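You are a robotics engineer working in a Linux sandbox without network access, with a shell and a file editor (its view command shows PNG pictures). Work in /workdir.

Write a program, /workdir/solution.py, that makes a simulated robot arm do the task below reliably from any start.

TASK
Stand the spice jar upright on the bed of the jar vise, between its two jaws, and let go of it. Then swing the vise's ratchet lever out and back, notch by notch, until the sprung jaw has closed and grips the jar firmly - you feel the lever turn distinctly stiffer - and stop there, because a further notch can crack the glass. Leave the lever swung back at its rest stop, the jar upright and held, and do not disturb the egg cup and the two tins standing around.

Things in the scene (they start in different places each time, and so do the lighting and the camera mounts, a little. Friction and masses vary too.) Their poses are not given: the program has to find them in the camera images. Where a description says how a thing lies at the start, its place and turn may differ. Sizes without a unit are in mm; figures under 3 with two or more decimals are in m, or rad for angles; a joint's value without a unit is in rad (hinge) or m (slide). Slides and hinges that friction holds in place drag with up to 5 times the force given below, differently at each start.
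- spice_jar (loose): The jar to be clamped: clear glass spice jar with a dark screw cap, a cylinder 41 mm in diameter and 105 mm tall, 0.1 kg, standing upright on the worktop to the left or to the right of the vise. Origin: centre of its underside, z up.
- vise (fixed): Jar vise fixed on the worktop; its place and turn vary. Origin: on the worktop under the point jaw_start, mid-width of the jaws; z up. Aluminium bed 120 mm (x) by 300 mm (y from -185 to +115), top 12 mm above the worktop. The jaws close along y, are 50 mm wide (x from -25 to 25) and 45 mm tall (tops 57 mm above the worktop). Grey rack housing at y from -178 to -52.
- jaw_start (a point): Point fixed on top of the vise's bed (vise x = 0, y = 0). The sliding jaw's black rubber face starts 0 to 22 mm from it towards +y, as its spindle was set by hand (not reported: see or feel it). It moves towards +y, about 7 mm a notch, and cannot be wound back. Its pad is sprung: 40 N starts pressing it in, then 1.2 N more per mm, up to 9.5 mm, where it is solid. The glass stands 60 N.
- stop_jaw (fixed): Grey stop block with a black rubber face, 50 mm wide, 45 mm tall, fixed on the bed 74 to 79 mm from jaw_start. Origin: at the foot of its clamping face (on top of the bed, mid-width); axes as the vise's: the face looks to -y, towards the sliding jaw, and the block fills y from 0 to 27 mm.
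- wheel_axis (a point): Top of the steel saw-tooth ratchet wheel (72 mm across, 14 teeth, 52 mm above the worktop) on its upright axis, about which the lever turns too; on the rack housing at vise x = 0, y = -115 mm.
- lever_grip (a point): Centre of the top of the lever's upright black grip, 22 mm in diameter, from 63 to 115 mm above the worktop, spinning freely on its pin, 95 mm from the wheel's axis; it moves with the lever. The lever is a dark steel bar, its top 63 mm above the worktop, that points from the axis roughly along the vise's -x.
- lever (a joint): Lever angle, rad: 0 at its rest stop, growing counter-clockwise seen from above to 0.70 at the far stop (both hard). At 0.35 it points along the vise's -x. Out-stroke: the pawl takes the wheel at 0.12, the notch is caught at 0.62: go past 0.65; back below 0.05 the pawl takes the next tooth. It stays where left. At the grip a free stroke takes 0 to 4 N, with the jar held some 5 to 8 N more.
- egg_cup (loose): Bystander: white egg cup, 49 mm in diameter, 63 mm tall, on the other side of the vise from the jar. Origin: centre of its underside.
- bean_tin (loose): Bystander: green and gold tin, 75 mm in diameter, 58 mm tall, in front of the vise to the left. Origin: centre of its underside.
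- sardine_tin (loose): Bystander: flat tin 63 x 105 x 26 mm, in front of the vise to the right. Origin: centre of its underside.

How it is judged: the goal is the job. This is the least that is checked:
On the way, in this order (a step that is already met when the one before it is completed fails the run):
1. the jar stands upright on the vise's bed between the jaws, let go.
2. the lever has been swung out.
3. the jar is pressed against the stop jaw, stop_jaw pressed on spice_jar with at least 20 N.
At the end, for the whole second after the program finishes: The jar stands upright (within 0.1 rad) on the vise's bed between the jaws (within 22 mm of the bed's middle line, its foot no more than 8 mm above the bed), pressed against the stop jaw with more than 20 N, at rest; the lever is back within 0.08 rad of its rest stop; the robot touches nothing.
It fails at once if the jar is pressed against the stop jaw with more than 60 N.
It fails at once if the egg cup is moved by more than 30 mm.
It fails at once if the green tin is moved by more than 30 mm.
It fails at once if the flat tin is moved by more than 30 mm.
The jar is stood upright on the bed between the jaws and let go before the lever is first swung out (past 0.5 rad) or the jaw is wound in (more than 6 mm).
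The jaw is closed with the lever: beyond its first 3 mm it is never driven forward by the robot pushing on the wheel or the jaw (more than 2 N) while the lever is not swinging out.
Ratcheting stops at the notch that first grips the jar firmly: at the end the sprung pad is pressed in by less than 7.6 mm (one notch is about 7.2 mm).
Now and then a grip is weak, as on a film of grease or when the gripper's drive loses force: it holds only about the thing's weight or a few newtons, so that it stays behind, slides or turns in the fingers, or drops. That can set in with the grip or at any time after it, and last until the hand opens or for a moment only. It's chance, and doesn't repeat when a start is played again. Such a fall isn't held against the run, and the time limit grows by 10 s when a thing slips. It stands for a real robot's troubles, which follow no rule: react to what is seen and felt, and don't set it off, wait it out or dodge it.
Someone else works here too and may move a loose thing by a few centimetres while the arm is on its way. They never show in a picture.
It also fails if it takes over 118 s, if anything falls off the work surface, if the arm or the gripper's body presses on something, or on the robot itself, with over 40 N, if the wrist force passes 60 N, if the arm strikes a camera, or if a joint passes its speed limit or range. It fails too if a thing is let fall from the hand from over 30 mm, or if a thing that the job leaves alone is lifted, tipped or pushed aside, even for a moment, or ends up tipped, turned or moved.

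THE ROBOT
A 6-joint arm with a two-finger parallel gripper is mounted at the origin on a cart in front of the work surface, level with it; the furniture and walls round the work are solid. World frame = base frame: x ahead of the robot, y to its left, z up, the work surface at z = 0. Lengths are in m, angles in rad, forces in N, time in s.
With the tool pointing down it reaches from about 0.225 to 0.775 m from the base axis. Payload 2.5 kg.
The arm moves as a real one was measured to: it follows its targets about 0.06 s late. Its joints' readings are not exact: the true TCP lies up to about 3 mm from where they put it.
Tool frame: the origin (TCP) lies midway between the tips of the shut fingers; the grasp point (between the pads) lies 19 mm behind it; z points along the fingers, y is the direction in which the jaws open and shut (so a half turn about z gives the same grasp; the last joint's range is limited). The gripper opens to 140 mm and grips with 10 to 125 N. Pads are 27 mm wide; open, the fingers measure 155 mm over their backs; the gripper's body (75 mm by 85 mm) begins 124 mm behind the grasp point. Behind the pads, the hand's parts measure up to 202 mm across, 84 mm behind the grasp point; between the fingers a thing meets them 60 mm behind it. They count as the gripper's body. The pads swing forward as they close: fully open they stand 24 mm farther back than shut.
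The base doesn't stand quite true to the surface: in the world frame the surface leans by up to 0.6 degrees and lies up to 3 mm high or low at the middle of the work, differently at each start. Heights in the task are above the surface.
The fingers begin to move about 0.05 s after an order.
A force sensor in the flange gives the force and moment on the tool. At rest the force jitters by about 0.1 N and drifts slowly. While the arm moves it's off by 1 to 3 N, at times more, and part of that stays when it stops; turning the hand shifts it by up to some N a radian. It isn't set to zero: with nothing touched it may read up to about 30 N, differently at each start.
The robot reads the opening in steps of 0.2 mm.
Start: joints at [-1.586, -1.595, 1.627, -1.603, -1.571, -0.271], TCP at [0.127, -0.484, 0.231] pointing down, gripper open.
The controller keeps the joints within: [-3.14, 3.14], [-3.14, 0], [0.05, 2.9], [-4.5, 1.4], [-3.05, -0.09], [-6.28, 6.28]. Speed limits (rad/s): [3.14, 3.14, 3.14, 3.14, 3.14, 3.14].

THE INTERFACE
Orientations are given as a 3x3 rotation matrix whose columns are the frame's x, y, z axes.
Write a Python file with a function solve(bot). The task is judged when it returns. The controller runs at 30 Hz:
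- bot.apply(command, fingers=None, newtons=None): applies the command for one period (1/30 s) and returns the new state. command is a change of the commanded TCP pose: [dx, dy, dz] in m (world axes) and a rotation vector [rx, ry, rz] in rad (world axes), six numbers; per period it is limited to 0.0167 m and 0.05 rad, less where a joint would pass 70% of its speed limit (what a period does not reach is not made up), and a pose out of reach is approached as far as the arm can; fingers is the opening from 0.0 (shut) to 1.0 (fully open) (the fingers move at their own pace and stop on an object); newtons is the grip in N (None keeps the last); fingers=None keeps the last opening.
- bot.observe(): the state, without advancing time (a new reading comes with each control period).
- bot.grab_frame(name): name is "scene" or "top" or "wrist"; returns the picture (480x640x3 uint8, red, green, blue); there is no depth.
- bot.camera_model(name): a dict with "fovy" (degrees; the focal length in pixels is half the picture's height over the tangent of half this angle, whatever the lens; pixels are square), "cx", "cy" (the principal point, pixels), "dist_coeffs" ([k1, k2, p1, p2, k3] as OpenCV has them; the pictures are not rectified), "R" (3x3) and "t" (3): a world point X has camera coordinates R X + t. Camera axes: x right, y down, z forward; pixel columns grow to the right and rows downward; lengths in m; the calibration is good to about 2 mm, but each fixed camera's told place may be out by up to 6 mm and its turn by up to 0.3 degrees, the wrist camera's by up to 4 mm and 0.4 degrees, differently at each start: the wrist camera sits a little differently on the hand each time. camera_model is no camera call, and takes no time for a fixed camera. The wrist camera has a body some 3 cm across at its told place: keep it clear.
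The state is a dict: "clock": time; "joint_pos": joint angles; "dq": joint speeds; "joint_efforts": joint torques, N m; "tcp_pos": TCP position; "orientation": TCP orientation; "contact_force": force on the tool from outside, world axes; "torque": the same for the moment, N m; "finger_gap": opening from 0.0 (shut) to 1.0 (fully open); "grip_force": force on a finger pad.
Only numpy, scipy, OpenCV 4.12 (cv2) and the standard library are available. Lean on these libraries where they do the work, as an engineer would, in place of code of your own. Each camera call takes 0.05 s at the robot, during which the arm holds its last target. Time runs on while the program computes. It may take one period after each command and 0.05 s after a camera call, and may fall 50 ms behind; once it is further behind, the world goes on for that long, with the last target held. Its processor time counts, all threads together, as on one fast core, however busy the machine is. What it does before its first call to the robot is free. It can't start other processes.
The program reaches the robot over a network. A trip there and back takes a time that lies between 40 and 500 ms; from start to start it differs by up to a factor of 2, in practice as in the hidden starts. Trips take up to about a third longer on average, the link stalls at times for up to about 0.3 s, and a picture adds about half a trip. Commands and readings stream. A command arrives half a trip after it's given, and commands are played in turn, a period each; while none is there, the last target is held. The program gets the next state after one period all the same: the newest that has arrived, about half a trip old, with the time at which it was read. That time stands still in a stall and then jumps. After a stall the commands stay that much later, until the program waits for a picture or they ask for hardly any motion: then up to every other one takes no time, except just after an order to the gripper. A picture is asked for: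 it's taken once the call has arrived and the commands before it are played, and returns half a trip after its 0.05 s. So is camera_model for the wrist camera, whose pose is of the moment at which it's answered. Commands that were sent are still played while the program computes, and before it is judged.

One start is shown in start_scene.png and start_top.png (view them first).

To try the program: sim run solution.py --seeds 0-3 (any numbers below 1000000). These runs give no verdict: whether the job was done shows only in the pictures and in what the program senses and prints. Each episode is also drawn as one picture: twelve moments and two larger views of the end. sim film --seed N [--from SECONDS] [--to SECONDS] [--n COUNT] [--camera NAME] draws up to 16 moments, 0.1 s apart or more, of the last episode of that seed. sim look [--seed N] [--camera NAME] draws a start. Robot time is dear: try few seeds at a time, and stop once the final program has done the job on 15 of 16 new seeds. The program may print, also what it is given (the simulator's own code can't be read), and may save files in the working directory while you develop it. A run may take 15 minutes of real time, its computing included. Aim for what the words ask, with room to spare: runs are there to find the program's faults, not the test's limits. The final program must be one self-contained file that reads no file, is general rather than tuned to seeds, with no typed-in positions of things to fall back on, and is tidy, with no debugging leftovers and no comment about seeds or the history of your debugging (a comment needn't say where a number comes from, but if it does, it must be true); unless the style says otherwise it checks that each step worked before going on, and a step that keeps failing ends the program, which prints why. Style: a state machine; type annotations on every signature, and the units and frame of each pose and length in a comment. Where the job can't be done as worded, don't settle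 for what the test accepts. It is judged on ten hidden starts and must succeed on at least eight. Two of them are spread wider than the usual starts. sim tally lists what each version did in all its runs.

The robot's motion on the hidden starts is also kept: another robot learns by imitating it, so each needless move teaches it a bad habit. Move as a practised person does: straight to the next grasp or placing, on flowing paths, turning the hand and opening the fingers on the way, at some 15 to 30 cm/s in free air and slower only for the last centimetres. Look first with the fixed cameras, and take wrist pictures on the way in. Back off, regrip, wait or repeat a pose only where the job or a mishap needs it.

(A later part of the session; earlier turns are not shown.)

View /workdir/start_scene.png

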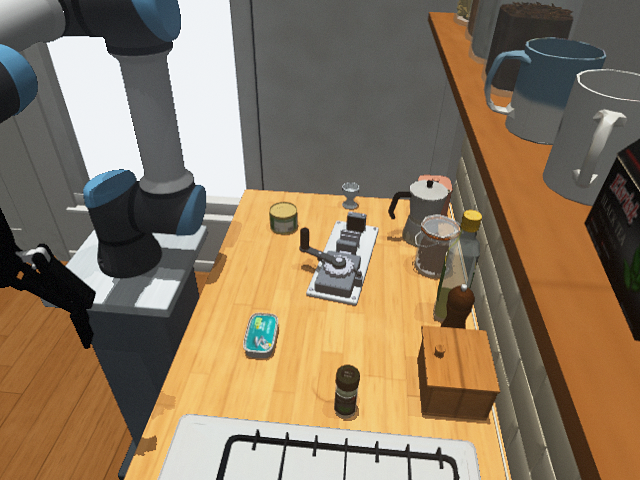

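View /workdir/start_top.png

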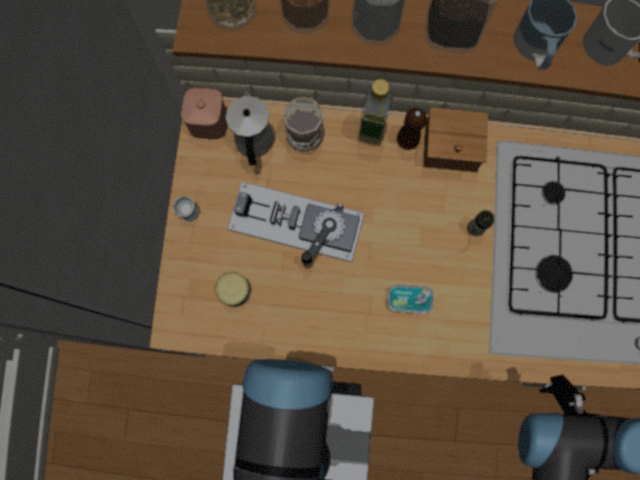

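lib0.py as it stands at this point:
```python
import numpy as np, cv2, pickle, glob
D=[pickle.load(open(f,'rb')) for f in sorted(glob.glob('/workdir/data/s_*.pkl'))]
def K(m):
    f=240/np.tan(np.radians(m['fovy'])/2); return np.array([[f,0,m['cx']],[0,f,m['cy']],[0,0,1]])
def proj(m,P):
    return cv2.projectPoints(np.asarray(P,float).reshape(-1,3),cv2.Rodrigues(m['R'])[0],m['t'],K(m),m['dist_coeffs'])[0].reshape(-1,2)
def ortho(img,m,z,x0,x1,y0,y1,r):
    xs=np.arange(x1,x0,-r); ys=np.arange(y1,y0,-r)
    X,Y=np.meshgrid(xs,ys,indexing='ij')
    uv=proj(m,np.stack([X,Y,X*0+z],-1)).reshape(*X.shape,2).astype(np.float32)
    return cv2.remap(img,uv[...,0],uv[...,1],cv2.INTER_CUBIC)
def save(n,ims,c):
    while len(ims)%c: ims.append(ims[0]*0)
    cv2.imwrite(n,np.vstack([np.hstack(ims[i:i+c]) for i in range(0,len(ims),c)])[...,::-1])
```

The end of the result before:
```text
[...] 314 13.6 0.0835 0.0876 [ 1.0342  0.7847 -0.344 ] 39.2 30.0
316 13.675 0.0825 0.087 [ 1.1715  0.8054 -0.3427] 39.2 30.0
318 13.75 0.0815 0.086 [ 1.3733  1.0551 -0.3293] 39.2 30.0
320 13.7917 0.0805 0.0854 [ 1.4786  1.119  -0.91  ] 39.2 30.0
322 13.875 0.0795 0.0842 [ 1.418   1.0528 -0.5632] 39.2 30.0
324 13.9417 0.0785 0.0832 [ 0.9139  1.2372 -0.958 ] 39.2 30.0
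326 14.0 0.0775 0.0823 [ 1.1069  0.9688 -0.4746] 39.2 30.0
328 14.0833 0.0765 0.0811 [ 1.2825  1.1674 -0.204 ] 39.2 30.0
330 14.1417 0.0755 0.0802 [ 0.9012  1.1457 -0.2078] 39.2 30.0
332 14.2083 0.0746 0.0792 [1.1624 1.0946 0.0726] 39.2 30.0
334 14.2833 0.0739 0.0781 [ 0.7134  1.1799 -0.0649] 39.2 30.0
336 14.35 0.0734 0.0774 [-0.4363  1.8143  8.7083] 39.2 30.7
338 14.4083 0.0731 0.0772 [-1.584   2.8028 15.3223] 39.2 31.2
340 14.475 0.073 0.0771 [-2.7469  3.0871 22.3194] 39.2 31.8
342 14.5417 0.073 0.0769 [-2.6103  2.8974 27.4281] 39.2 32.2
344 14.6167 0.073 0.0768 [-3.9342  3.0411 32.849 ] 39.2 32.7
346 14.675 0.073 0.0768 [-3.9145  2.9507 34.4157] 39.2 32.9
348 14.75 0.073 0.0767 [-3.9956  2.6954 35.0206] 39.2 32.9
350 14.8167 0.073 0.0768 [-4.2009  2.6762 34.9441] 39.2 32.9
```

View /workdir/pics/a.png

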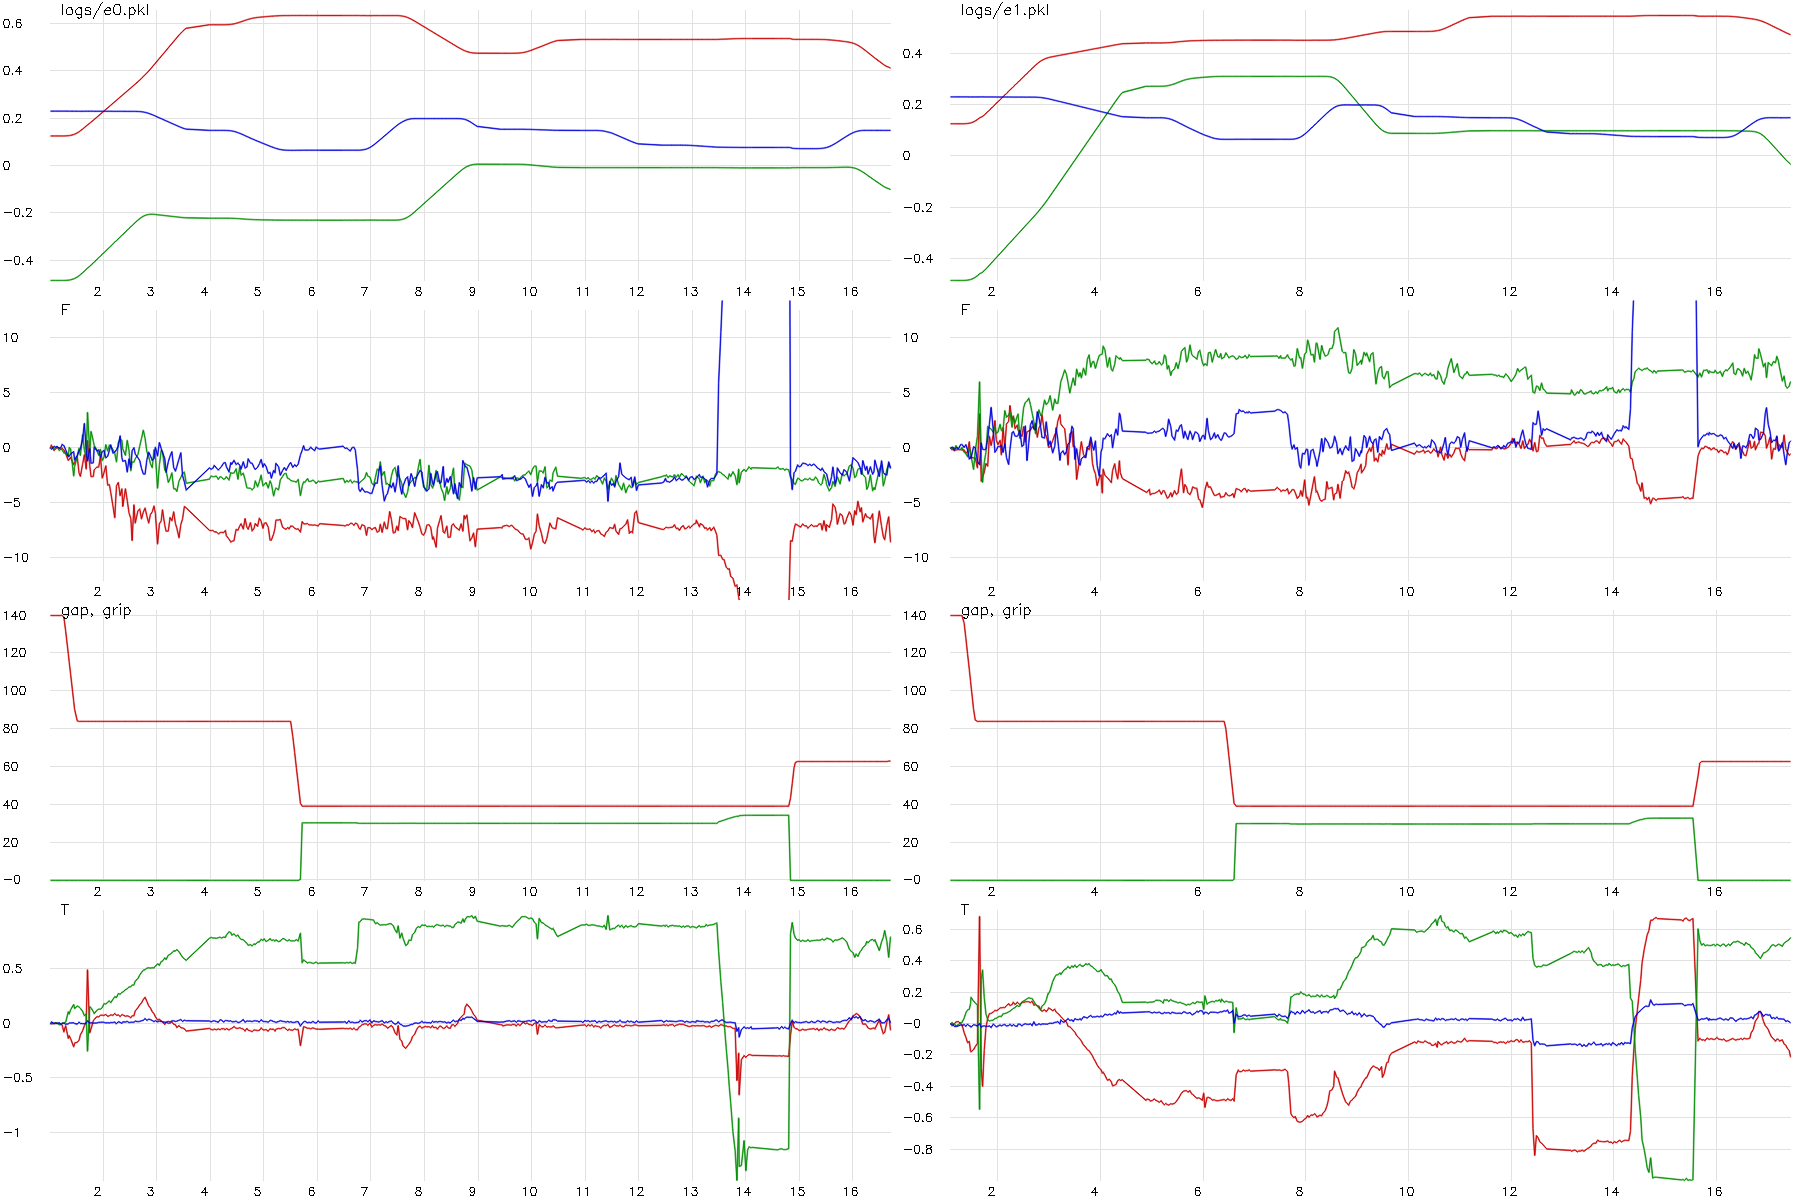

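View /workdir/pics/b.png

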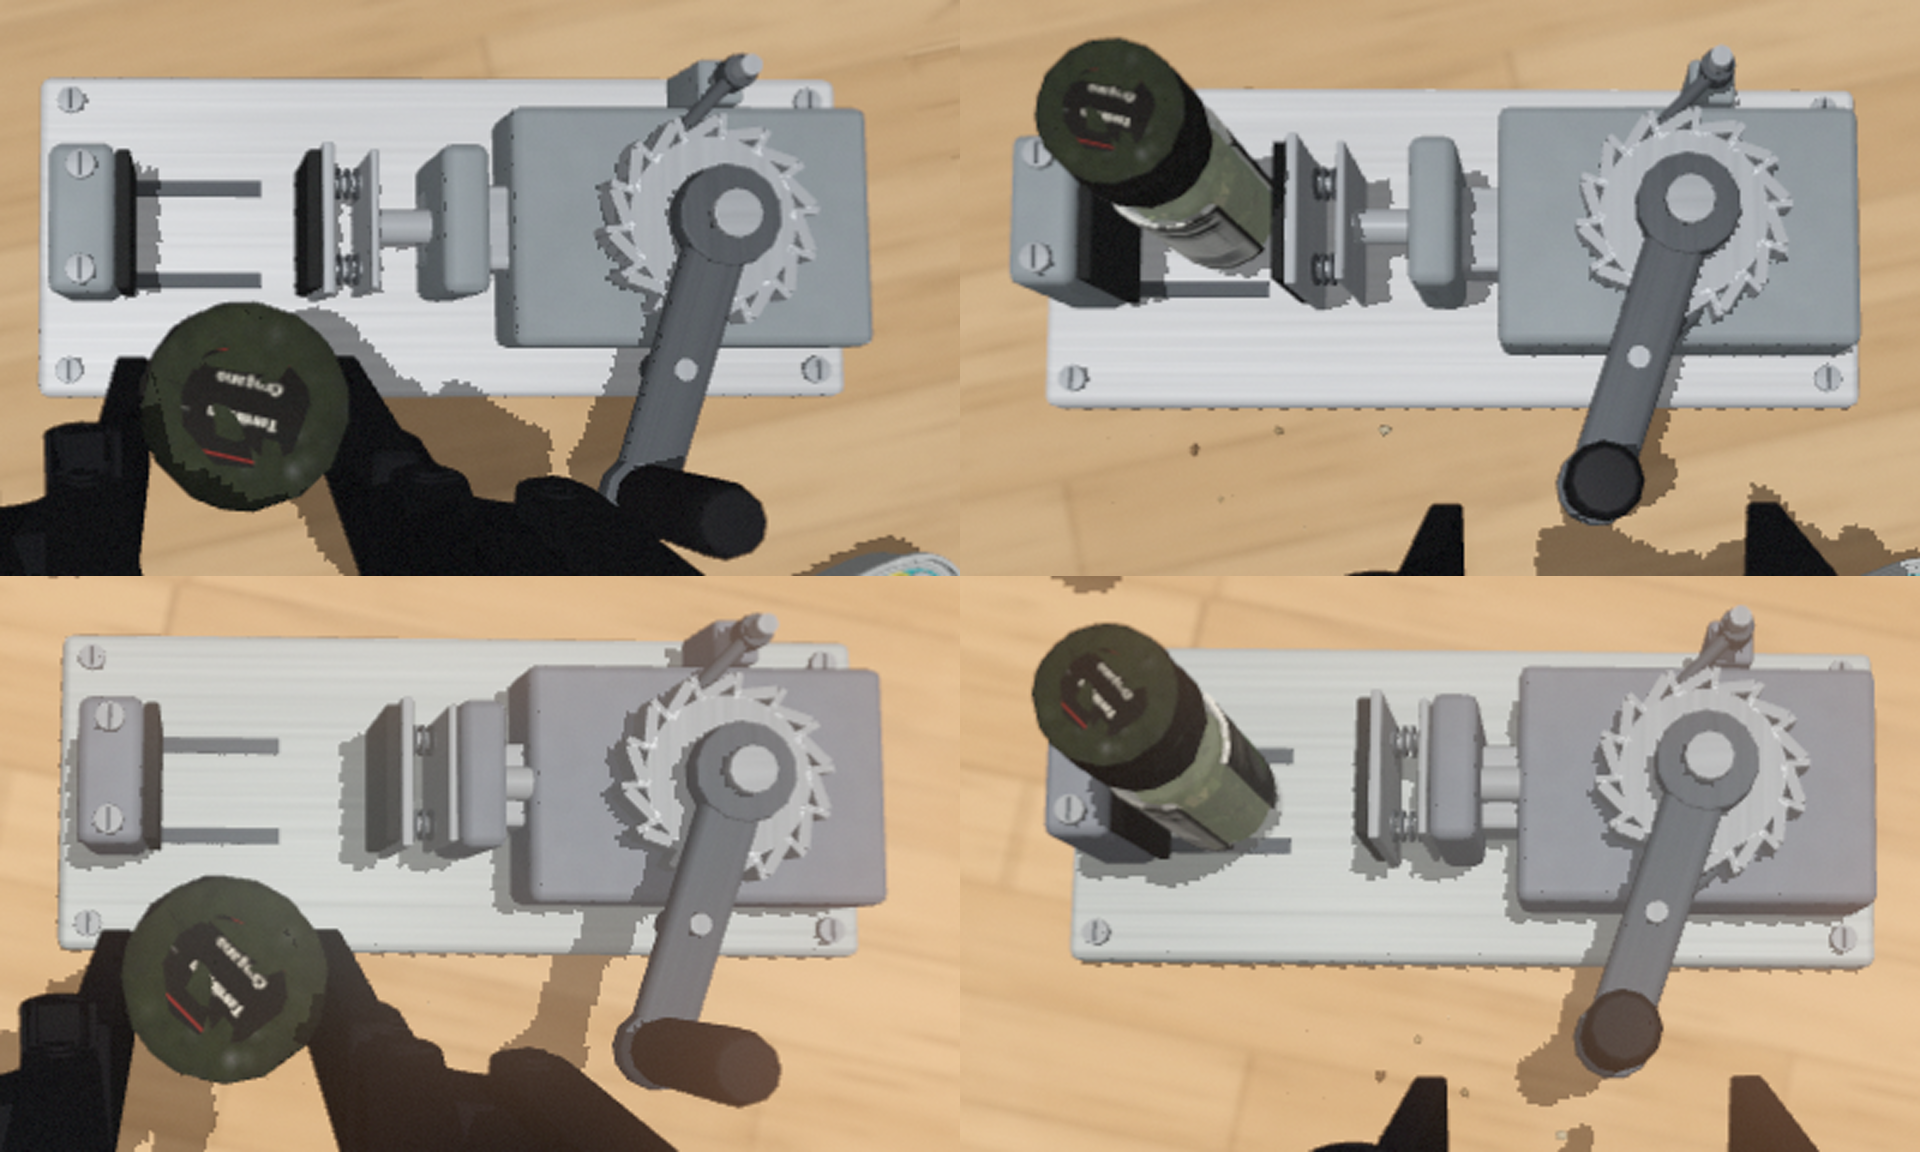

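```bash
cd /workdir; cat > part1.py <<'E'
"""Stand the spice jar in the jar vise and ratchet the jaw shut until it grips.

Units: m, rad, N, s. Frames:
  world  the robot's base frame: x ahead, y left, z up, the worktop near z = 0;
  vise   origin on the worktop under jaw_start, the jaws close along +y, z up;
  tool   origin at the TCP, z along the fingers, y their closing axis, the camera on the +x side.
A hand pose is [x, y, z, yaw, lean]: the TCP (m, world), the heading of tool x (rad, about world z)
and how far the fingers point from straight down towards that heading (rad).
"""
from __future__ import annotations

from dataclasses import dataclass
from enum import Enum, auto
from typing import Any, Callable, Sequence

import cv2
import numpy as np
from scipy.ndimage import gaussian_filter1d, map_coordinates, uniform_filter1d
from scipy.optimize import least_squares
from scipy.spatial.transform import Rotation

Array = np.ndarray
UP = np.array([0.0, 0.0, 1.0])  # unit vector, world

# The jar (m, from the centre of its underside).
JAR_RADIUS = 0.0205
JAR_HEIGHT = 0.105

# The vise (m, vise frame).
BED_HALF_WIDTH = 0.060
BED_ENDS = (-0.185, 0.115)
BED_TOP = 0.012
JAW_TOP = 0.057
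STOP_FACE_RANGE = (0.074, 0.079)
JAW_FACE_RANGE = (0.0, 0.022)
WHEEL_AXIS = np.array([0.0, -0.115, 0.0])
LEVER_LENGTH = 0.095
GRIP_RADIUS = 0.011
GRIP_TOP = 0.115
LEVER_SQUARE = 0.35  # rad, lever angle at which it points along the vise's -x

# The part of the worktop that is searched in the fixed cameras' pictures.
MAP_CORNER = np.array([0.20, -0.55])  # m, world x and y
MAP_CELL = 0.003  # m
MAP_SIZE = (200, 370)  # cells along world x and y


class Abort(Exception):
    """The job cannot go on; the message says why."""


def heading(yaw: float) -> Array:
    """Level unit vector (world) at the angle yaw (rad) from world x."""
    return np.array([np.cos(yaw), np.sin(yaw), 0.0])


@dataclass
class Frame:
    """An upright frame."""

    origin: Array  # m, world
    yaw: float  # rad, about world z

    def axes(self) -> Array:
        """The frame's axes as columns (world)."""
        return np.column_stack([heading(self.yaw), heading(self.yaw + np.pi / 2), UP])

    def to_world(self, points: Sequence[float] | Array) -> Array:
        """Points (m, this frame) in the world frame."""
        return np.asarray(points) @ self.axes().T + self.origin

    def to_local(self, points: Array) -> Array:
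        """Points (m, world) in this frame."""
        return (points - self.origin) @ self.axes()


# ---------------------------------------------------------------- seeing


class View:
    """A rectified picture with its camera's geometry."""

    def __init__(self, picture: Array, model: dict[str, Any]) -> None:
        focal = picture.shape[0] / 2 / np.tan(np.radians(model["fovy"]) / 2)  # pixels
        lens = np.array([[focal, 0, model["cx"]], [0, focal, model["cy"]], [0, 0, 1]])
        self.rgb = cv2.undistort(picture, lens, np.asarray(model["dist_coeffs"])).astype(np.float32)
        self.matrix = lens @ np.column_stack([model["R"], model["t"]])  # world (m) to pixels
        self.eye = -model["R"].T @ model["t"]  # m, world
        red, green, blue = cv2.split(self.rgb)
        self.light = np.log(np.maximum(np.maximum(red, green), blue) + 10)
        self.warmth = (red - blue) / (red + blue + 10)  # high on wood, in light or shade; near 0 on grey

    def project(self, points: Array) -> Array:
        """Pixel column and row of points (m, world)."""
        rays = points @ self.matrix[:, :3].T + self.matrix[:, 3]
        return rays[..., :2] / rays[..., 2:]

    def sample(self, layer: Array, points: Array) -> Array:
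        """Values of one of the picture's layers at points (m, world)."""
        return map_coordinates(layer, np.moveaxis(self.project(points), -1, 0)[::-1], order=1, mode="nearest")

    def plan(self, layer: Array, corner: Frame, cell: float, size: tuple[int, int]) -> Array:
        """A layer mapped onto a frame's xy plane: columns along x, rows along y, cell (m) apart."""
        grid = np.vstack([np.column_stack([corner.axes()[:, :2] * cell, corner.origin]), [0, 0, 1]])
        return cv2.warpPerspective(layer, self.matrix @ grid, size, borderMode=cv2.BORDER_REPLICATE,
                                   flags=cv2.INTER_LINEAR | cv2.WARP_INVERSE_MAP)

    def worktop_map(self, layer: Array, height: float) -> Array:
        """A layer mapped onto the searched area, for things at a height (m, world)."""
        return self.plan(layer, Frame(np.r_[MAP_CORNER, height], 0.0), MAP_CELL, MAP_SIZE)

    def not_wood(self) -> Array:
        """Layer that is 0 where the picture has the worktop's colour and 1 where it is colourless."""
        wood = np.percentile(self.worktop_map(self.warmth, 0.0), 75)
        return np.clip(1.5 - 2 * self.warmth / wood, 0, 1).astype(np.float32)

    def edge_offsets(self, layer: Array, points: Array, normals: Array, reach: float) -> tuple[Array, Array]:
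        """Offset (m, within reach) and steepness of the layer's sharpest rise along each normal.

        The points are in m, world; the normals are unit vectors, world.
        """
        steps = np.linspace(-reach, reach, 49)
        profiles = self.sample(layer, points[:, None] + steps[:, None] * normals[:, None])
        slopes = gaussian_filter1d(profiles, 0.0005 / (steps[1] - steps[0]), order=1, mode="nearest")
        weights = np.maximum(slopes - 0.7 * slopes.max(axis=1, keepdims=True), 0) + 1e-12
        weights[np.abs(steps - steps[slopes.argmax(axis=1)][:, None]) > 0.0015] = 0
        return weights @ steps / weights.sum(axis=1), slopes.max(axis=1)


def robust_fit(design: Array, offsets: Array, spread: float) -> tuple[Array, float]:
    """Solve design @ x = offsets (m) despite outliers; also the share of rows met within 2 spread (m)."""
    fit = least_squares(lambda x: design @ x - offsets, np.zeros(design.shape[1]), jac=lambda x: design.copy(),
                        loss="cauchy", f_scale=spread, gtol=1e-12, max_nfev=30)
    return fit.x, float(np.mean(np.abs(fit.fun) < 2 * spread))


def ring_mean(plan: Array, inner: float, outer: float) -> Array:
    """Mean of a worktop map over the ring between two radii (m) round each cell."""
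    span = int(outer / MAP_CELL) + 1
    radius = np.hypot(*np.mgrid[-span:span + 1, -span:span + 1]) * MAP_CELL
    kernel = ((radius >= inner) & (radius <= outer)).astype(np.float32)
    return cv2.filter2D(plan, -1, kernel / kernel.sum())


def map_points() -> Array:
    """Place (m, world, z = 0) of every cell of a worktop map."""
    rows, columns = np.mgrid[:MAP_SIZE[1], :MAP_SIZE[0]]
    return np.dstack([MAP_CORNER[0] + columns * MAP_CELL, MAP_CORNER[1] + rows * MAP_CELL, 0.0 * rows])


def find_vise(top: View) -> Frame | None:
    """The vise frame, roughly: a grey rectangle of the bed's size in wood, darker at the housing's end."""
    grey = top.not_wood()
    cell, count = 0.004, 200  # m, cells
    bed = (31, 75)  # cells
    surround = (39, 83)  # cells
    middle = np.r_[MAP_CORNER + MAP_CELL * np.array(MAP_SIZE) / 2, BED_TOP]  # m, world
    best, centre = 0.0, Frame(middle, 0.0)
    for yaw in np.radians(np.arange(-90, 90, 3)):
        corner = Frame(Frame(middle, yaw).to_world([-count * cell / 2, -count * cell / 2, 0]), yaw)
        plan = top.plan(grey, corner, cell, (count, count))
        inside = cv2.boxFilter(plan, -1, bed, normalize=False)
        rim = cv2.boxFilter(plan, -1, surround, normalize=False) - inside
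        _, score, _, (column, row) = cv2.minMaxLoc(
            inside / float(np.prod(bed)) - rim / float(np.prod(surround) - np.prod(bed)))
        if score > best:
            best, centre = score, Frame(corner.to_world([column * cell, row * cell, -BED_TOP]), yaw)
    if best < 0.5:
        return None
    # Beside the jaws the bright bed is bare; at the other end the housing covers it.
    flanks = np.array([[x, y, BED_TOP] for x in (-0.036, 0.036) for y in np.linspace(0.04, 0.13, 10)])  # m, centre
    ahead, behind = (top.sample(top.light, centre.to_world(flanks * [1, side, 1])).mean() for side in (1, -1))
    yaw = centre.yaw if ahead > behind else centre.yaw - np.copysign(np.pi, centre.yaw)
    return Frame(centre.origin - heading(yaw + np.pi / 2) * np.mean(BED_ENDS), yaw)


def find_wall(top: View) -> float:
    """World y (m) of the wall at which the worktop ends on the left."""
    wooden = np.median(top.worktop_map(top.not_wood(), 0.0)[:, 20:140], axis=1) < 0.5
    return float(MAP_CORNER[1] + MAP_CELL * np.flatnonzero(wooden).max())


def find_standing_jar(top: View, scene: View, allowed: Array) -> tuple[Array, float]:
    """Foot (m, world) and score of the allowed map cell that most looks like a dark cap on a glass body."""
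    caps, bodies = [], []
    for view, cap_height in ((top, JAR_HEIGHT - 0.005), (scene, JAR_HEIGHT - 0.011)):
        light = view.worktop_map(view.light, cap_height)
        caps.append(ring_mean(light, 0.026, 0.036) - ring_mean(light, 0.0, 0.017))
        foreign = view.not_wood()
        bodies += [ring_mean(view.worktop_map(foreign, height), 0.0, 0.012) for height in (0.02, 0.05)]
    foreign = top.worktop_map(top.not_wood(), 0.03)
    score = (np.minimum(*caps) + 0.3 * np.add(*caps)).clip(0) * (0.5 + 0.5 * np.min(bodies, axis=0))
    score *= 1 - 0.7 * ring_mean(foreign, 0.04, 0.06)
    _, best, _, (column, row) = cv2.minMaxLoc(score, allowed.astype(np.uint8))
    return map_points()[row, column], best


def find_disc(view: View, near: Array, radius: float, reach: float) -> tuple[Array, float]:
    """Centre (m, world) of a dark level disc of a radius (m) within reach (m) of near (m, world).

    The disc is taken to be at near's height. Also returns how much of its rim shows, 0 to 1.
    """
    cell = 0.001  # m
    rim = int(radius / cell) + 3  # cells
    span = int(reach / cell) + rim  # cells
    corner = Frame(near - [span * cell, span * cell, 0], 0.0)
    plan = cv2.GaussianBlur(view.plan(view.light, corner, cell, (2 * span + 1, 2 * span + 1)), (0, 0), 1.0)
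    slopes = np.gradient(plan)
    steepness = np.hypot(*slopes) + 0.04
    spokes = np.mgrid[-rim:rim + 1, -rim:rim + 1].astype(np.float32)
    distance = np.hypot(*spokes) + 1e-6
    band = np.exp(-0.5 * (distance - radius / cell) ** 2)
    score = sum(cv2.matchTemplate(slope / steepness, (spoke / distance * band / band.sum()).astype(np.float32),
                                  cv2.TM_CCORR) for slope, spoke in zip(slopes, spokes))
    _, best, _, (column, row) = cv2.minMaxLoc(score)
    return corner.to_world([(column + rim) * cell, (row + rim) * cell, 0]), best


def refine_disc(view: View, centre: Array, radius: float) -> Array:
    """Centre (m, world) of the dark disc found at centre, its height now taken from its true radius (m)."""
    normals = np.array([heading(angle) for angle in np.linspace(0, 2 * np.pi, 72, endpoint=False)])
    offsets, steepness = view.edge_offsets(view.light, centre + radius * normals, normals, 0.003)
    sharp = steepness > 0.5 * np.percentile(steepness, 80)
    (dx, dy, growth), _ = robust_fit(np.c_[normals[sharp, :2], np.ones(sharp.sum())], offsets[sharp], 0.0005)
    return view.eye + (centre + [dx, dy, 0] - view.eye) * radius / (radius + growth)


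def refine_vise(view: View, vise: Frame) -> Frame | None:
    """The vise frame fitted to the bed's outline in a wrist picture, starting from a rough one."""
    sides = [([side * BED_HALF_WIDTH, y], [side, 0]) for side in (-1, 1) for y in np.linspace(-0.175, 0.105, 50)]
    ends = [([x, y], [0, np.sign(y)]) for y in BED_ENDS for x in np.linspace(-0.052, 0.052, 25)]
    outline, outward = (np.pad(part, ((0, 0), (0, 1))) for part in zip(*sides, *ends))  # m, unit; vise
    agreement = 0.0
    for reach in (0.014, 0.004, 0.003):  # m
        # Where the camera sees the bed's flank, the outline is that flank's foot.
        flank_seen = np.sum((vise.to_local(view.eye) - outline) * outward, axis=1) > 0
        points = vise.to_world(outline + np.outer(~flank_seen, BED_TOP * UP))
        normals = outward @ vise.axes().T
        offsets, _ = view.edge_offsets(view.rgb[..., 0] - view.rgb[..., 2], points, normals, reach)
        clear = np.ones(len(points), bool)
        for shift in (-0.002, 0.002):  # m; fingers, lever and jar are dark and hide the edge
            light = view.sample(view.light, points + (offsets + shift)[:, None] * normals)
            clear &= light > np.percentile(light, 75) - 0.6
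        design = np.c_[outward[:, :2], np.cross(outline, outward)[:, 2], np.sum(outline * outward, axis=1)]
        (dx, dy, turn, growth), share = robust_fit(design[clear], offsets[clear], reach / 8)
        agreement = share * clear.mean()
        bed = view.eye + (vise.to_world([dx, dy, BED_TOP]) - view.eye) / (1 + growth)  # m, world
        vise = Frame(bed - BED_TOP * UP, vise.yaw + turn)
    return vise if agreement > 0.3 else None


def find_face(view: View, vise: Frame, span: tuple[float, float], facing: float) -> float:
    """Vise y (m) of the foot of a black jaw face that lies in span (m) and looks along y with the sign facing."""
    feet = np.array([[x, np.mean(span), BED_TOP] for x in np.linspace(-0.010, 0.010, 9)])  # m, vise
    normals = np.tile(facing * vise.axes()[:, 1], (len(feet), 1))
    offsets, _ = view.edge_offsets(view.light, vise.to_world(feet), normals, np.ptp(span) / 2 + 0.002)
    return float(np.mean(span) + facing * np.median(offsets))
E
cat > t1.py <<'E'
from part1 import *
import pickle,time,sys
from lib0 import D,save
np.set_printoptions(precision=4,suppress=True,linewidth=150)
def wview(pics,ms,i):
    m=[x for x in ms if x[0]=='wrist'][0]; s0=m[2]; m=dict(m[1]); Rc=m['R']@s0['orientation']; tc=m['R']@s0['tcp_pos']+m['t']
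    s=pics[i][2]; m['R']=Rc@s['orientation'].T; m['t']=tc-m['R']@s['tcp_pos']; return View(pics[i][1],m),s
if __name__=='__main__':
  for d in D:
    t=time.process_time(); top,scene=View(d['top'],d['top_m']),View(d['scene'],d['scene_m'])
    v=find_vise(top); w=find_wall(top); P=map_points(); q=v.to_local(P)
    ok=~((q[...,0]>-.12)&(q[...,0]<.06)&(q[...,1]>-.185)&(q[...,1]<.115))&(P[...,1]<w)
    j,s=find_standing_jar(top,scene,ok); t=time.process_time()-t; j2,s2=find_standing_jar(top,scene,ok&(np.linalg.norm(P-j,axis=2)>.05))
    print(v.origin,round(v.yaw,2),round(w,3),j,round(s,2),j2,round(s2,2),round(t,2))
  for f,j in(('e0',[.635,-.229,.105]),('e1',[.452,.311,.105])):
    st,pics,ms=pickle.load(open(f'logs/{f}.pkl','rb'))
    v0=find_vise(View(pics[0][1],ms[1][1])); print(v0)
    w,s=wview(pics,ms,2); c,sc=find_disc(w,np.array(j),.0205,.08); print('jar',c,sc,refine_disc(w,c,.0205))
    for i in (3,4,5,6,7):
        w,s=wview(pics,ms,i); c,sc=find_disc(w,s['tcp_pos']+[0,0,.039],.0205,.02); print('held',sc,s['orientation'].T@(refine_disc(w,c,.0205)-s['tcp_pos']),refine_disc(w,c,.0205)-s['tcp_pos'])
    for i in (4,5,8):
        t=time.process_time(); w,s=wview(pics,ms,i); v=refine_vise(w,v0); print(i,v,v and (find_face(w,v,STOP_FACE_RANGE,-1),find_face(w,v,JAW_FACE_RANGE,1)),time.process_time()-t)
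    c,sc=find_disc(w,v.to_world([-.089,-.082,.115]),.011,.02); print('grip',v.to_local(c),sc,v.to_local(refine_disc(w,c,.011)))
    c,sc=find_disc(w,v.to_world([0,.05,.117]),.0205,.04); print('cap',v.to_local(c),sc)
E
python3 t1.py
```

```text
[0.5553 0.0525 0.    ] 0.21 0.365 [0.452 0.311 0.   ] 1.23 [0.65 0.17 0.  ] 0.57 0.08
[ 0.5242 -0.0543  0.    ] -0.21 0.362 [ 0.635 -0.229  0.   ] 1.14 [ 0.758 -0.196  0.   ] 0.35 0.07
[0.5477 0.0248 0.    ] -0.16 0.365 [ 0.605 -0.259  0.   ] 1.72 [ 0.755 -0.187  0.   ] 0.44 0.07
[0.5915 0.0168 0.    ] 0.05 0.353 [0.407 0.302 0.   ] 1.19 [ 0.758 -0.193  0.   ] 0.48 0.07
[0.5444 0.06   0.    ] -0.21 0.362 [ 0.596 -0.214  0.   ] 1.04 [0.698 0.137 0.   ] 0.45 0.07
[ 0.5279 -0.0736  0.    ] -0.05 0.359 [0.548 0.281 0.   ] 1.39 [0.65  0.164 0.   ] 0.59 0.07
[ 0.5473 -0.0105  0.    ] -0.05 0.359 [ 0.509 -0.31   0.   ] 0.77 [0.704 0.14  0.   ] 0.42 0.07
[ 0.5504 -0.0134  0.    ] -0.1 0.362 [0.437 0.143 0.   ] 1.58 [0.704 0.143 0.   ] 0.46 0.07
[0.522  0.0196 0.    ] 0.16 0.362 [0.467 0.299 0.   ] 1.55 [ 0.761 -0.187  0.   ] 0.57 0.07
[ 0.532 -0.088  0.   ] 0.0 0.359 [0.488 0.221 0.   ] 0.83 [0.65  0.164 0.   ] 0.4 0.07
[ 0.5181 -0.0596  0.    ] -0.16 0.362 [0.494 0.182 0.   ] 0.75 [0.647 0.167 0.   ] 0.36 0.07
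[0.5198 0.0979 0.    ] -0.21 0.356 [ 0.404 -0.196  0.   ] 1.7 [0.641 0.164 0.   ] 0.48 0.07
[0.5221 0.0167 0.    ] -0.16 0.362 [ 0.548 -0.247  0.   ] 1.58 [0.65 0.17 0.  ] 0.5 0.07
[ 0.5464 -0.0129  0.    ] -0.1 0.362 [ 0.56  -0.265  0.   ] 0.91 [0.71 0.14 0.  ] 0.36 0.07
[0.5334 0.0498 0.    ] 0.16 0.365 [ 0.623 -0.244  0.   ] 1.31 [0.644 0.173 0.   ] 0.37 0.07
[0.5565 0.0206 0.    ] -0.21 0.365 [ 0.437 -0.361  0.   ] 0.63 [ 0.677 -0.322  0.   ] 0.45 0.07
[ 0.5115 -0.0046  0.    ] -0.05 0.365 [ 0.584 -0.304  0.   ] 0.8 [0.701 0.14  0.   ] 0.39 0.07
[0.5741 0.0894 0.    ] -0.16 0.356 [ 0.464 -0.253  0.   ] 1.52 [0.65  0.155 0.   ] 0.5 0.07
[0.5242 0.0812 0.    ] -0.16 0.365 [ 0.524 -0.316  0.   ] 1.22 [0.65  0.164 0.   ] 0.43 0.07
[0.5405 0.0608 0.    ] -0.21 0.368 [ 0.545 -0.256  0.   ] 1.58 [ 0.758 -0.181  0.   ] 0.46 0.07
Frame(origin=array([ 0.5242, -0.0543,  0.    ]), yaw=np.float64(-0.20943951023931956))
jar [ 0.634 -0.232  0.105] 0.8157670497894287 [ 0.6343 -0.2321  0.1015]
held 0.3448092043399811 [ 0.008   0.0012 -0.0312] [-0.0006 -0.0011  0.0322]
held 0.3677677512168884 [ 0.0067  0.0065 -0.0331] [-0.0034 -0.006   0.0337]
held 0.36305224895477295 [ 0.0105  0.0075 -0.0407] [-0.0019 -0.0073  0.042 ]
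held 0.35205692052841187 [ 0.008   0.0013 -0.0312] [-0.0006 -0.0012  0.0323]
held 0.35908055305480957 [ 0.0008 -0.0162 -0.0446] [-0.0077  0.0182  0.0431]
4 Frame(origin=array([ 0.5207, -0.0512, -0.0011]), yaw=np.float64(-0.20819519425004912)) (0.07884722244314112, 0.01892223306623239) 0.01476883700000009
5 Frame(origin=array([ 0.5204, -0.0513, -0.0013]), yaw=np.float64(-0.20669088821504267)) (0.0748219249461224, -0.0009783914740790194) 0.017105792000000175
8 Frame(origin=array([ 0.5207, -0.0522, -0.0031]), yaw=np.float64(-0.2085869516466279)) (0.07429290569897518, 0.007916225790860586) 0.015860243000000107
grip [-0.0913 -0.0856  0.115 ] 0.8073204755783081 [-0.0908 -0.0858  0.1084]
cap [0.0036 0.0426 0.117 ] 0.5413086414337158
Frame(origin=array([0.5553, 0.0525, 0.    ]), yaw=np.float64(0.20943951023931956))
jar [0.449 0.311 0.105] 0.7502292990684509 [0.4495 0.3119 0.1   ]
held 0.3968304395675659 [ 0.0078 -0.0028 -0.0285] [-0.0027  0.0009  0.0296]
held 0.3664616644382477 [ 0.0081 -0.0028 -0.0296] [-0.0004  0.0028  0.0307]
held 0.3586863577365875 [ 0.0075 -0.0028 -0.0277] [-0.0005  0.0028  0.0287]
held 0.3566987216472626 [ 0.0076 -0.0028 -0.0279] [-0.0005  0.0028  0.0289]
held 0.3712753355503082 [ 0.0079 -0.0029 -0.0279] [-0.0005  0.0029  0.029 ]
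4 Frame(origin=array([ 0.5597,  0.0485, -0.0047]), yaw=np.float64(0.20174925551826287)) (0.07656320527170059, -0.0005809375242413761) 0.016004322000000126
5 Frame(origin=array([ 0.5594,  0.0484, -0.0045]), yaw=np.float64(0.20231590357880058)) (0.07941517522295341, -0.0006735542589278217) 0.01500029699999983
8 Frame(origin=array([ 0.5607,  0.0472, -0.0077]), yaw=np.float64(0.20199994474429664)) (0.07489808911061886, 0.012487954435705087) 0.0152132629999997
grip [-0.0914 -0.0836  0.115 ] 0.7021498680114746 [-0.0929 -0.0812  0.1396]
cap [-0.0055  0.0532  0.117 ] 0.5580660104751587
```

```bash
cd /workdir; python3 - <<'E'
s=open('part1.py').read()
s=s.replace('''        self.light = np.log(np.maximum(np.maximum(red, green), blue) + 10)
''','''        value = np.maximum(np.maximum(red, green), blue)
        self.light = np.log(value + 10)
        # Everything as dark as the jar's cap or darker is one shade, so that black on black shows no edge.
        self.shade = np.clip(value / np.percentile(value[::8, ::8], 75), 0.36, 0.8).astype(np.float32)
''')
s=s.replace("view.plan(view.light, corner, cell, (2","view.plan(view.shade, corner, cell, (2").replace("np.hypot(*slopes) + 0.04","np.hypot(*slopes) + 0.02")
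s=s.replace("view.edge_offsets(view.light, centre + radius","view.edge_offsets(view.shade, centre + radius")
s+='''

def find_camera_slip(view: View, tcp: Array, axes: Array, gap: float) -> Array:
    """How far (m, tool) the open fingertips appear from where they are, which is the wrist camera's error.

    tcp (m) and axes are the tool frame in the world; gap (m) is the opening.
    """
    tip = -PAD_SETBACK * (gap / FULL_OPENING) ** 2  # m, tool z
    inner = []
    for side in (-1, 1):
        points = np.array([[x, side * gap / 2, tip] for x in np.linspace(-0.006, 0.006, 7)])  # m, tool
        normals = np.tile(-side * axes[:, 1], (len(points), 1))
        inner.append(-side * np.median(view.edge_offsets(view.shade, tcp + points @ axes.T, normals, 0.008)[0]))
    across = np.mean(inner)
    points = np.array([[PAD_HALF_WIDTH, across + side * (gap / 2 + depth), tip]
                       for side in (-1, 1) for depth in (0.002, 0.003, 0.004)])  # m, tool
    normals = np.tile(axes[:, 0], (len(points), 1))
    along = np.median(view.edge_offsets(view.shade, tcp + points @ axes.T, normals, 0.008)[0])
    print('inner',inner)
    return np.array([along, across, 0.0])
'''
s=s.replace("# The part of the worktop","""# The hand (m, tool frame).
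FULL_OPENING = 0.140
PAD_HALF_WIDTH = 0.0135
PAD_SETBACK = 0.024  # how much farther back the pads stand open than shut

# The part of the worktop""")
open('part1.py','w').write(s)
t=open('t1.py').read()
t=t.replace("for d in D:","for d in D[:0]:").replace("print('jar',c","print(find_camera_slip(w,s['tcp_pos'],s['orientation'],s['finger_gap']*.14));print('jar',c").replace("    c,sc=find_disc(w,v.to_world([-.089","    print(find_camera_slip(w,s['tcp_pos'],s['orientation'],s['finger_gap']*.14))\n    c,sc=find_disc(w,v.to_world([-.089")
open('t1.py','w').write(t)
E
python3 t1.py
```

```text
Frame(origin=array([ 0.5242, -0.0543,  0.    ]), yaw=np.float64(-0.20943951023931956))
inner [np.float64(0.0004205975349131023), np.float64(0.0007437473554033486)]
[-0.0028  0.0006  0.    ]
jar [ 0.634 -0.232  0.105] 0.7897175550460815 [ 0.6341 -0.2321  0.103 ]
held 0.4994463324546814 [ 0.0086  0.0012 -0.0335] [-0.0006 -0.0011  0.0346]
held 0.4881975054740906 [ 0.0086  0.0012 -0.033 ] [-0.0005 -0.0012  0.0341]
held 0.4858749508857727 [ 0.0085  0.0012 -0.0329] [-0.0006 -0.0011  0.034 ]
held 0.46358004212379456 [ 0.0087  0.0011 -0.0337] [-0.0006 -0.001   0.0347]
held 0.4558348059654236 [ 0.009   0.0012 -0.0339] [-0.0007 -0.0011  0.035 ]
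4 Frame(origin=array([ 0.5207, -0.0512, -0.0011]), yaw=np.float64(-0.20819519425004912)) (0.07884722244314112, 0.01892223306623239) 0.016151003000000053
5 Frame(origin=array([ 0.5204, -0.0513, -0.0013]), yaw=np.float64(-0.20669088821504267)) (0.0748219249461224, -0.0009783914740790194) 0.01678605200000005
8 Frame(origin=array([ 0.5207, -0.0522, -0.0031]), yaw=np.float64(-0.2085869516466279)) (0.07429290569897518, 0.007916225790860586) 0.01835761300000005
inner [np.float64(0.0005798682979558324), np.float64(0.0007407729747841123)]
[-0.0028  0.0007  0.    ]
grip [-0.0913 -0.0856  0.115 ] 0.7075016498565674 [-0.092  -0.0842  0.1304]
cap [0.0094 0.0489 0.117 ] 0.524260938167572
Frame(origin=array([0.5553, 0.0525, 0.    ]), yaw=np.float64(0.20943951023931956))
inner [np.float64(-0.002867254801718275), np.float64(-0.002579954394456768)]
[-0.0021 -0.0027  0.    ]
jar [0.449 0.311 0.105] 0.7499545812606812 [0.4494 0.312  0.0994]
held 0.4689837396144867 [ 0.0082 -0.003  -0.0301] [-0.0028  0.0009  0.0312]
held 0.48927605152130127 [ 0.0083 -0.0029 -0.0304] [-0.0005  0.0028  0.0315]
held 0.4595410227775574 [ 0.0084 -0.003  -0.0307] [-0.0005  0.0029  0.0318]
held 0.44392186403274536 [ 0.0085 -0.0029 -0.0311] [-0.0004  0.0029  0.0322]
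held 0.4389800429344177 [ 0.0087 -0.0029 -0.031 ] [-0.0005  0.003   0.0322]
4 Frame(origin=array([ 0.5597,  0.0485, -0.0047]), yaw=np.float64(0.20174925551826287)) (0.07656320527170059, -0.0005809375242413761) 0.016123416999999973
5 Frame(origin=array([ 0.5594,  0.0484, -0.0045]), yaw=np.float64(0.20231590357880058)) (0.07941517522295341, -0.0006735542589278217) 0.015795784000000035
8 Frame(origin=array([ 0.5607,  0.0472, -0.0077]), yaw=np.float64(0.20199994474429664)) (0.07489808911061886, 0.012487954435705087) 0.021486039000000012
inner [np.float64(-0.003208479916377848), np.float64(-0.0025122284201785985)]
[-0.0023 -0.0029  0.    ]
grip [-0.0912 -0.0826  0.115 ] 0.6949846744537354 [-0.0931 -0.0813  0.1372]
cap [-0.0002  0.0592  0.117 ] 0.5476422905921936
```

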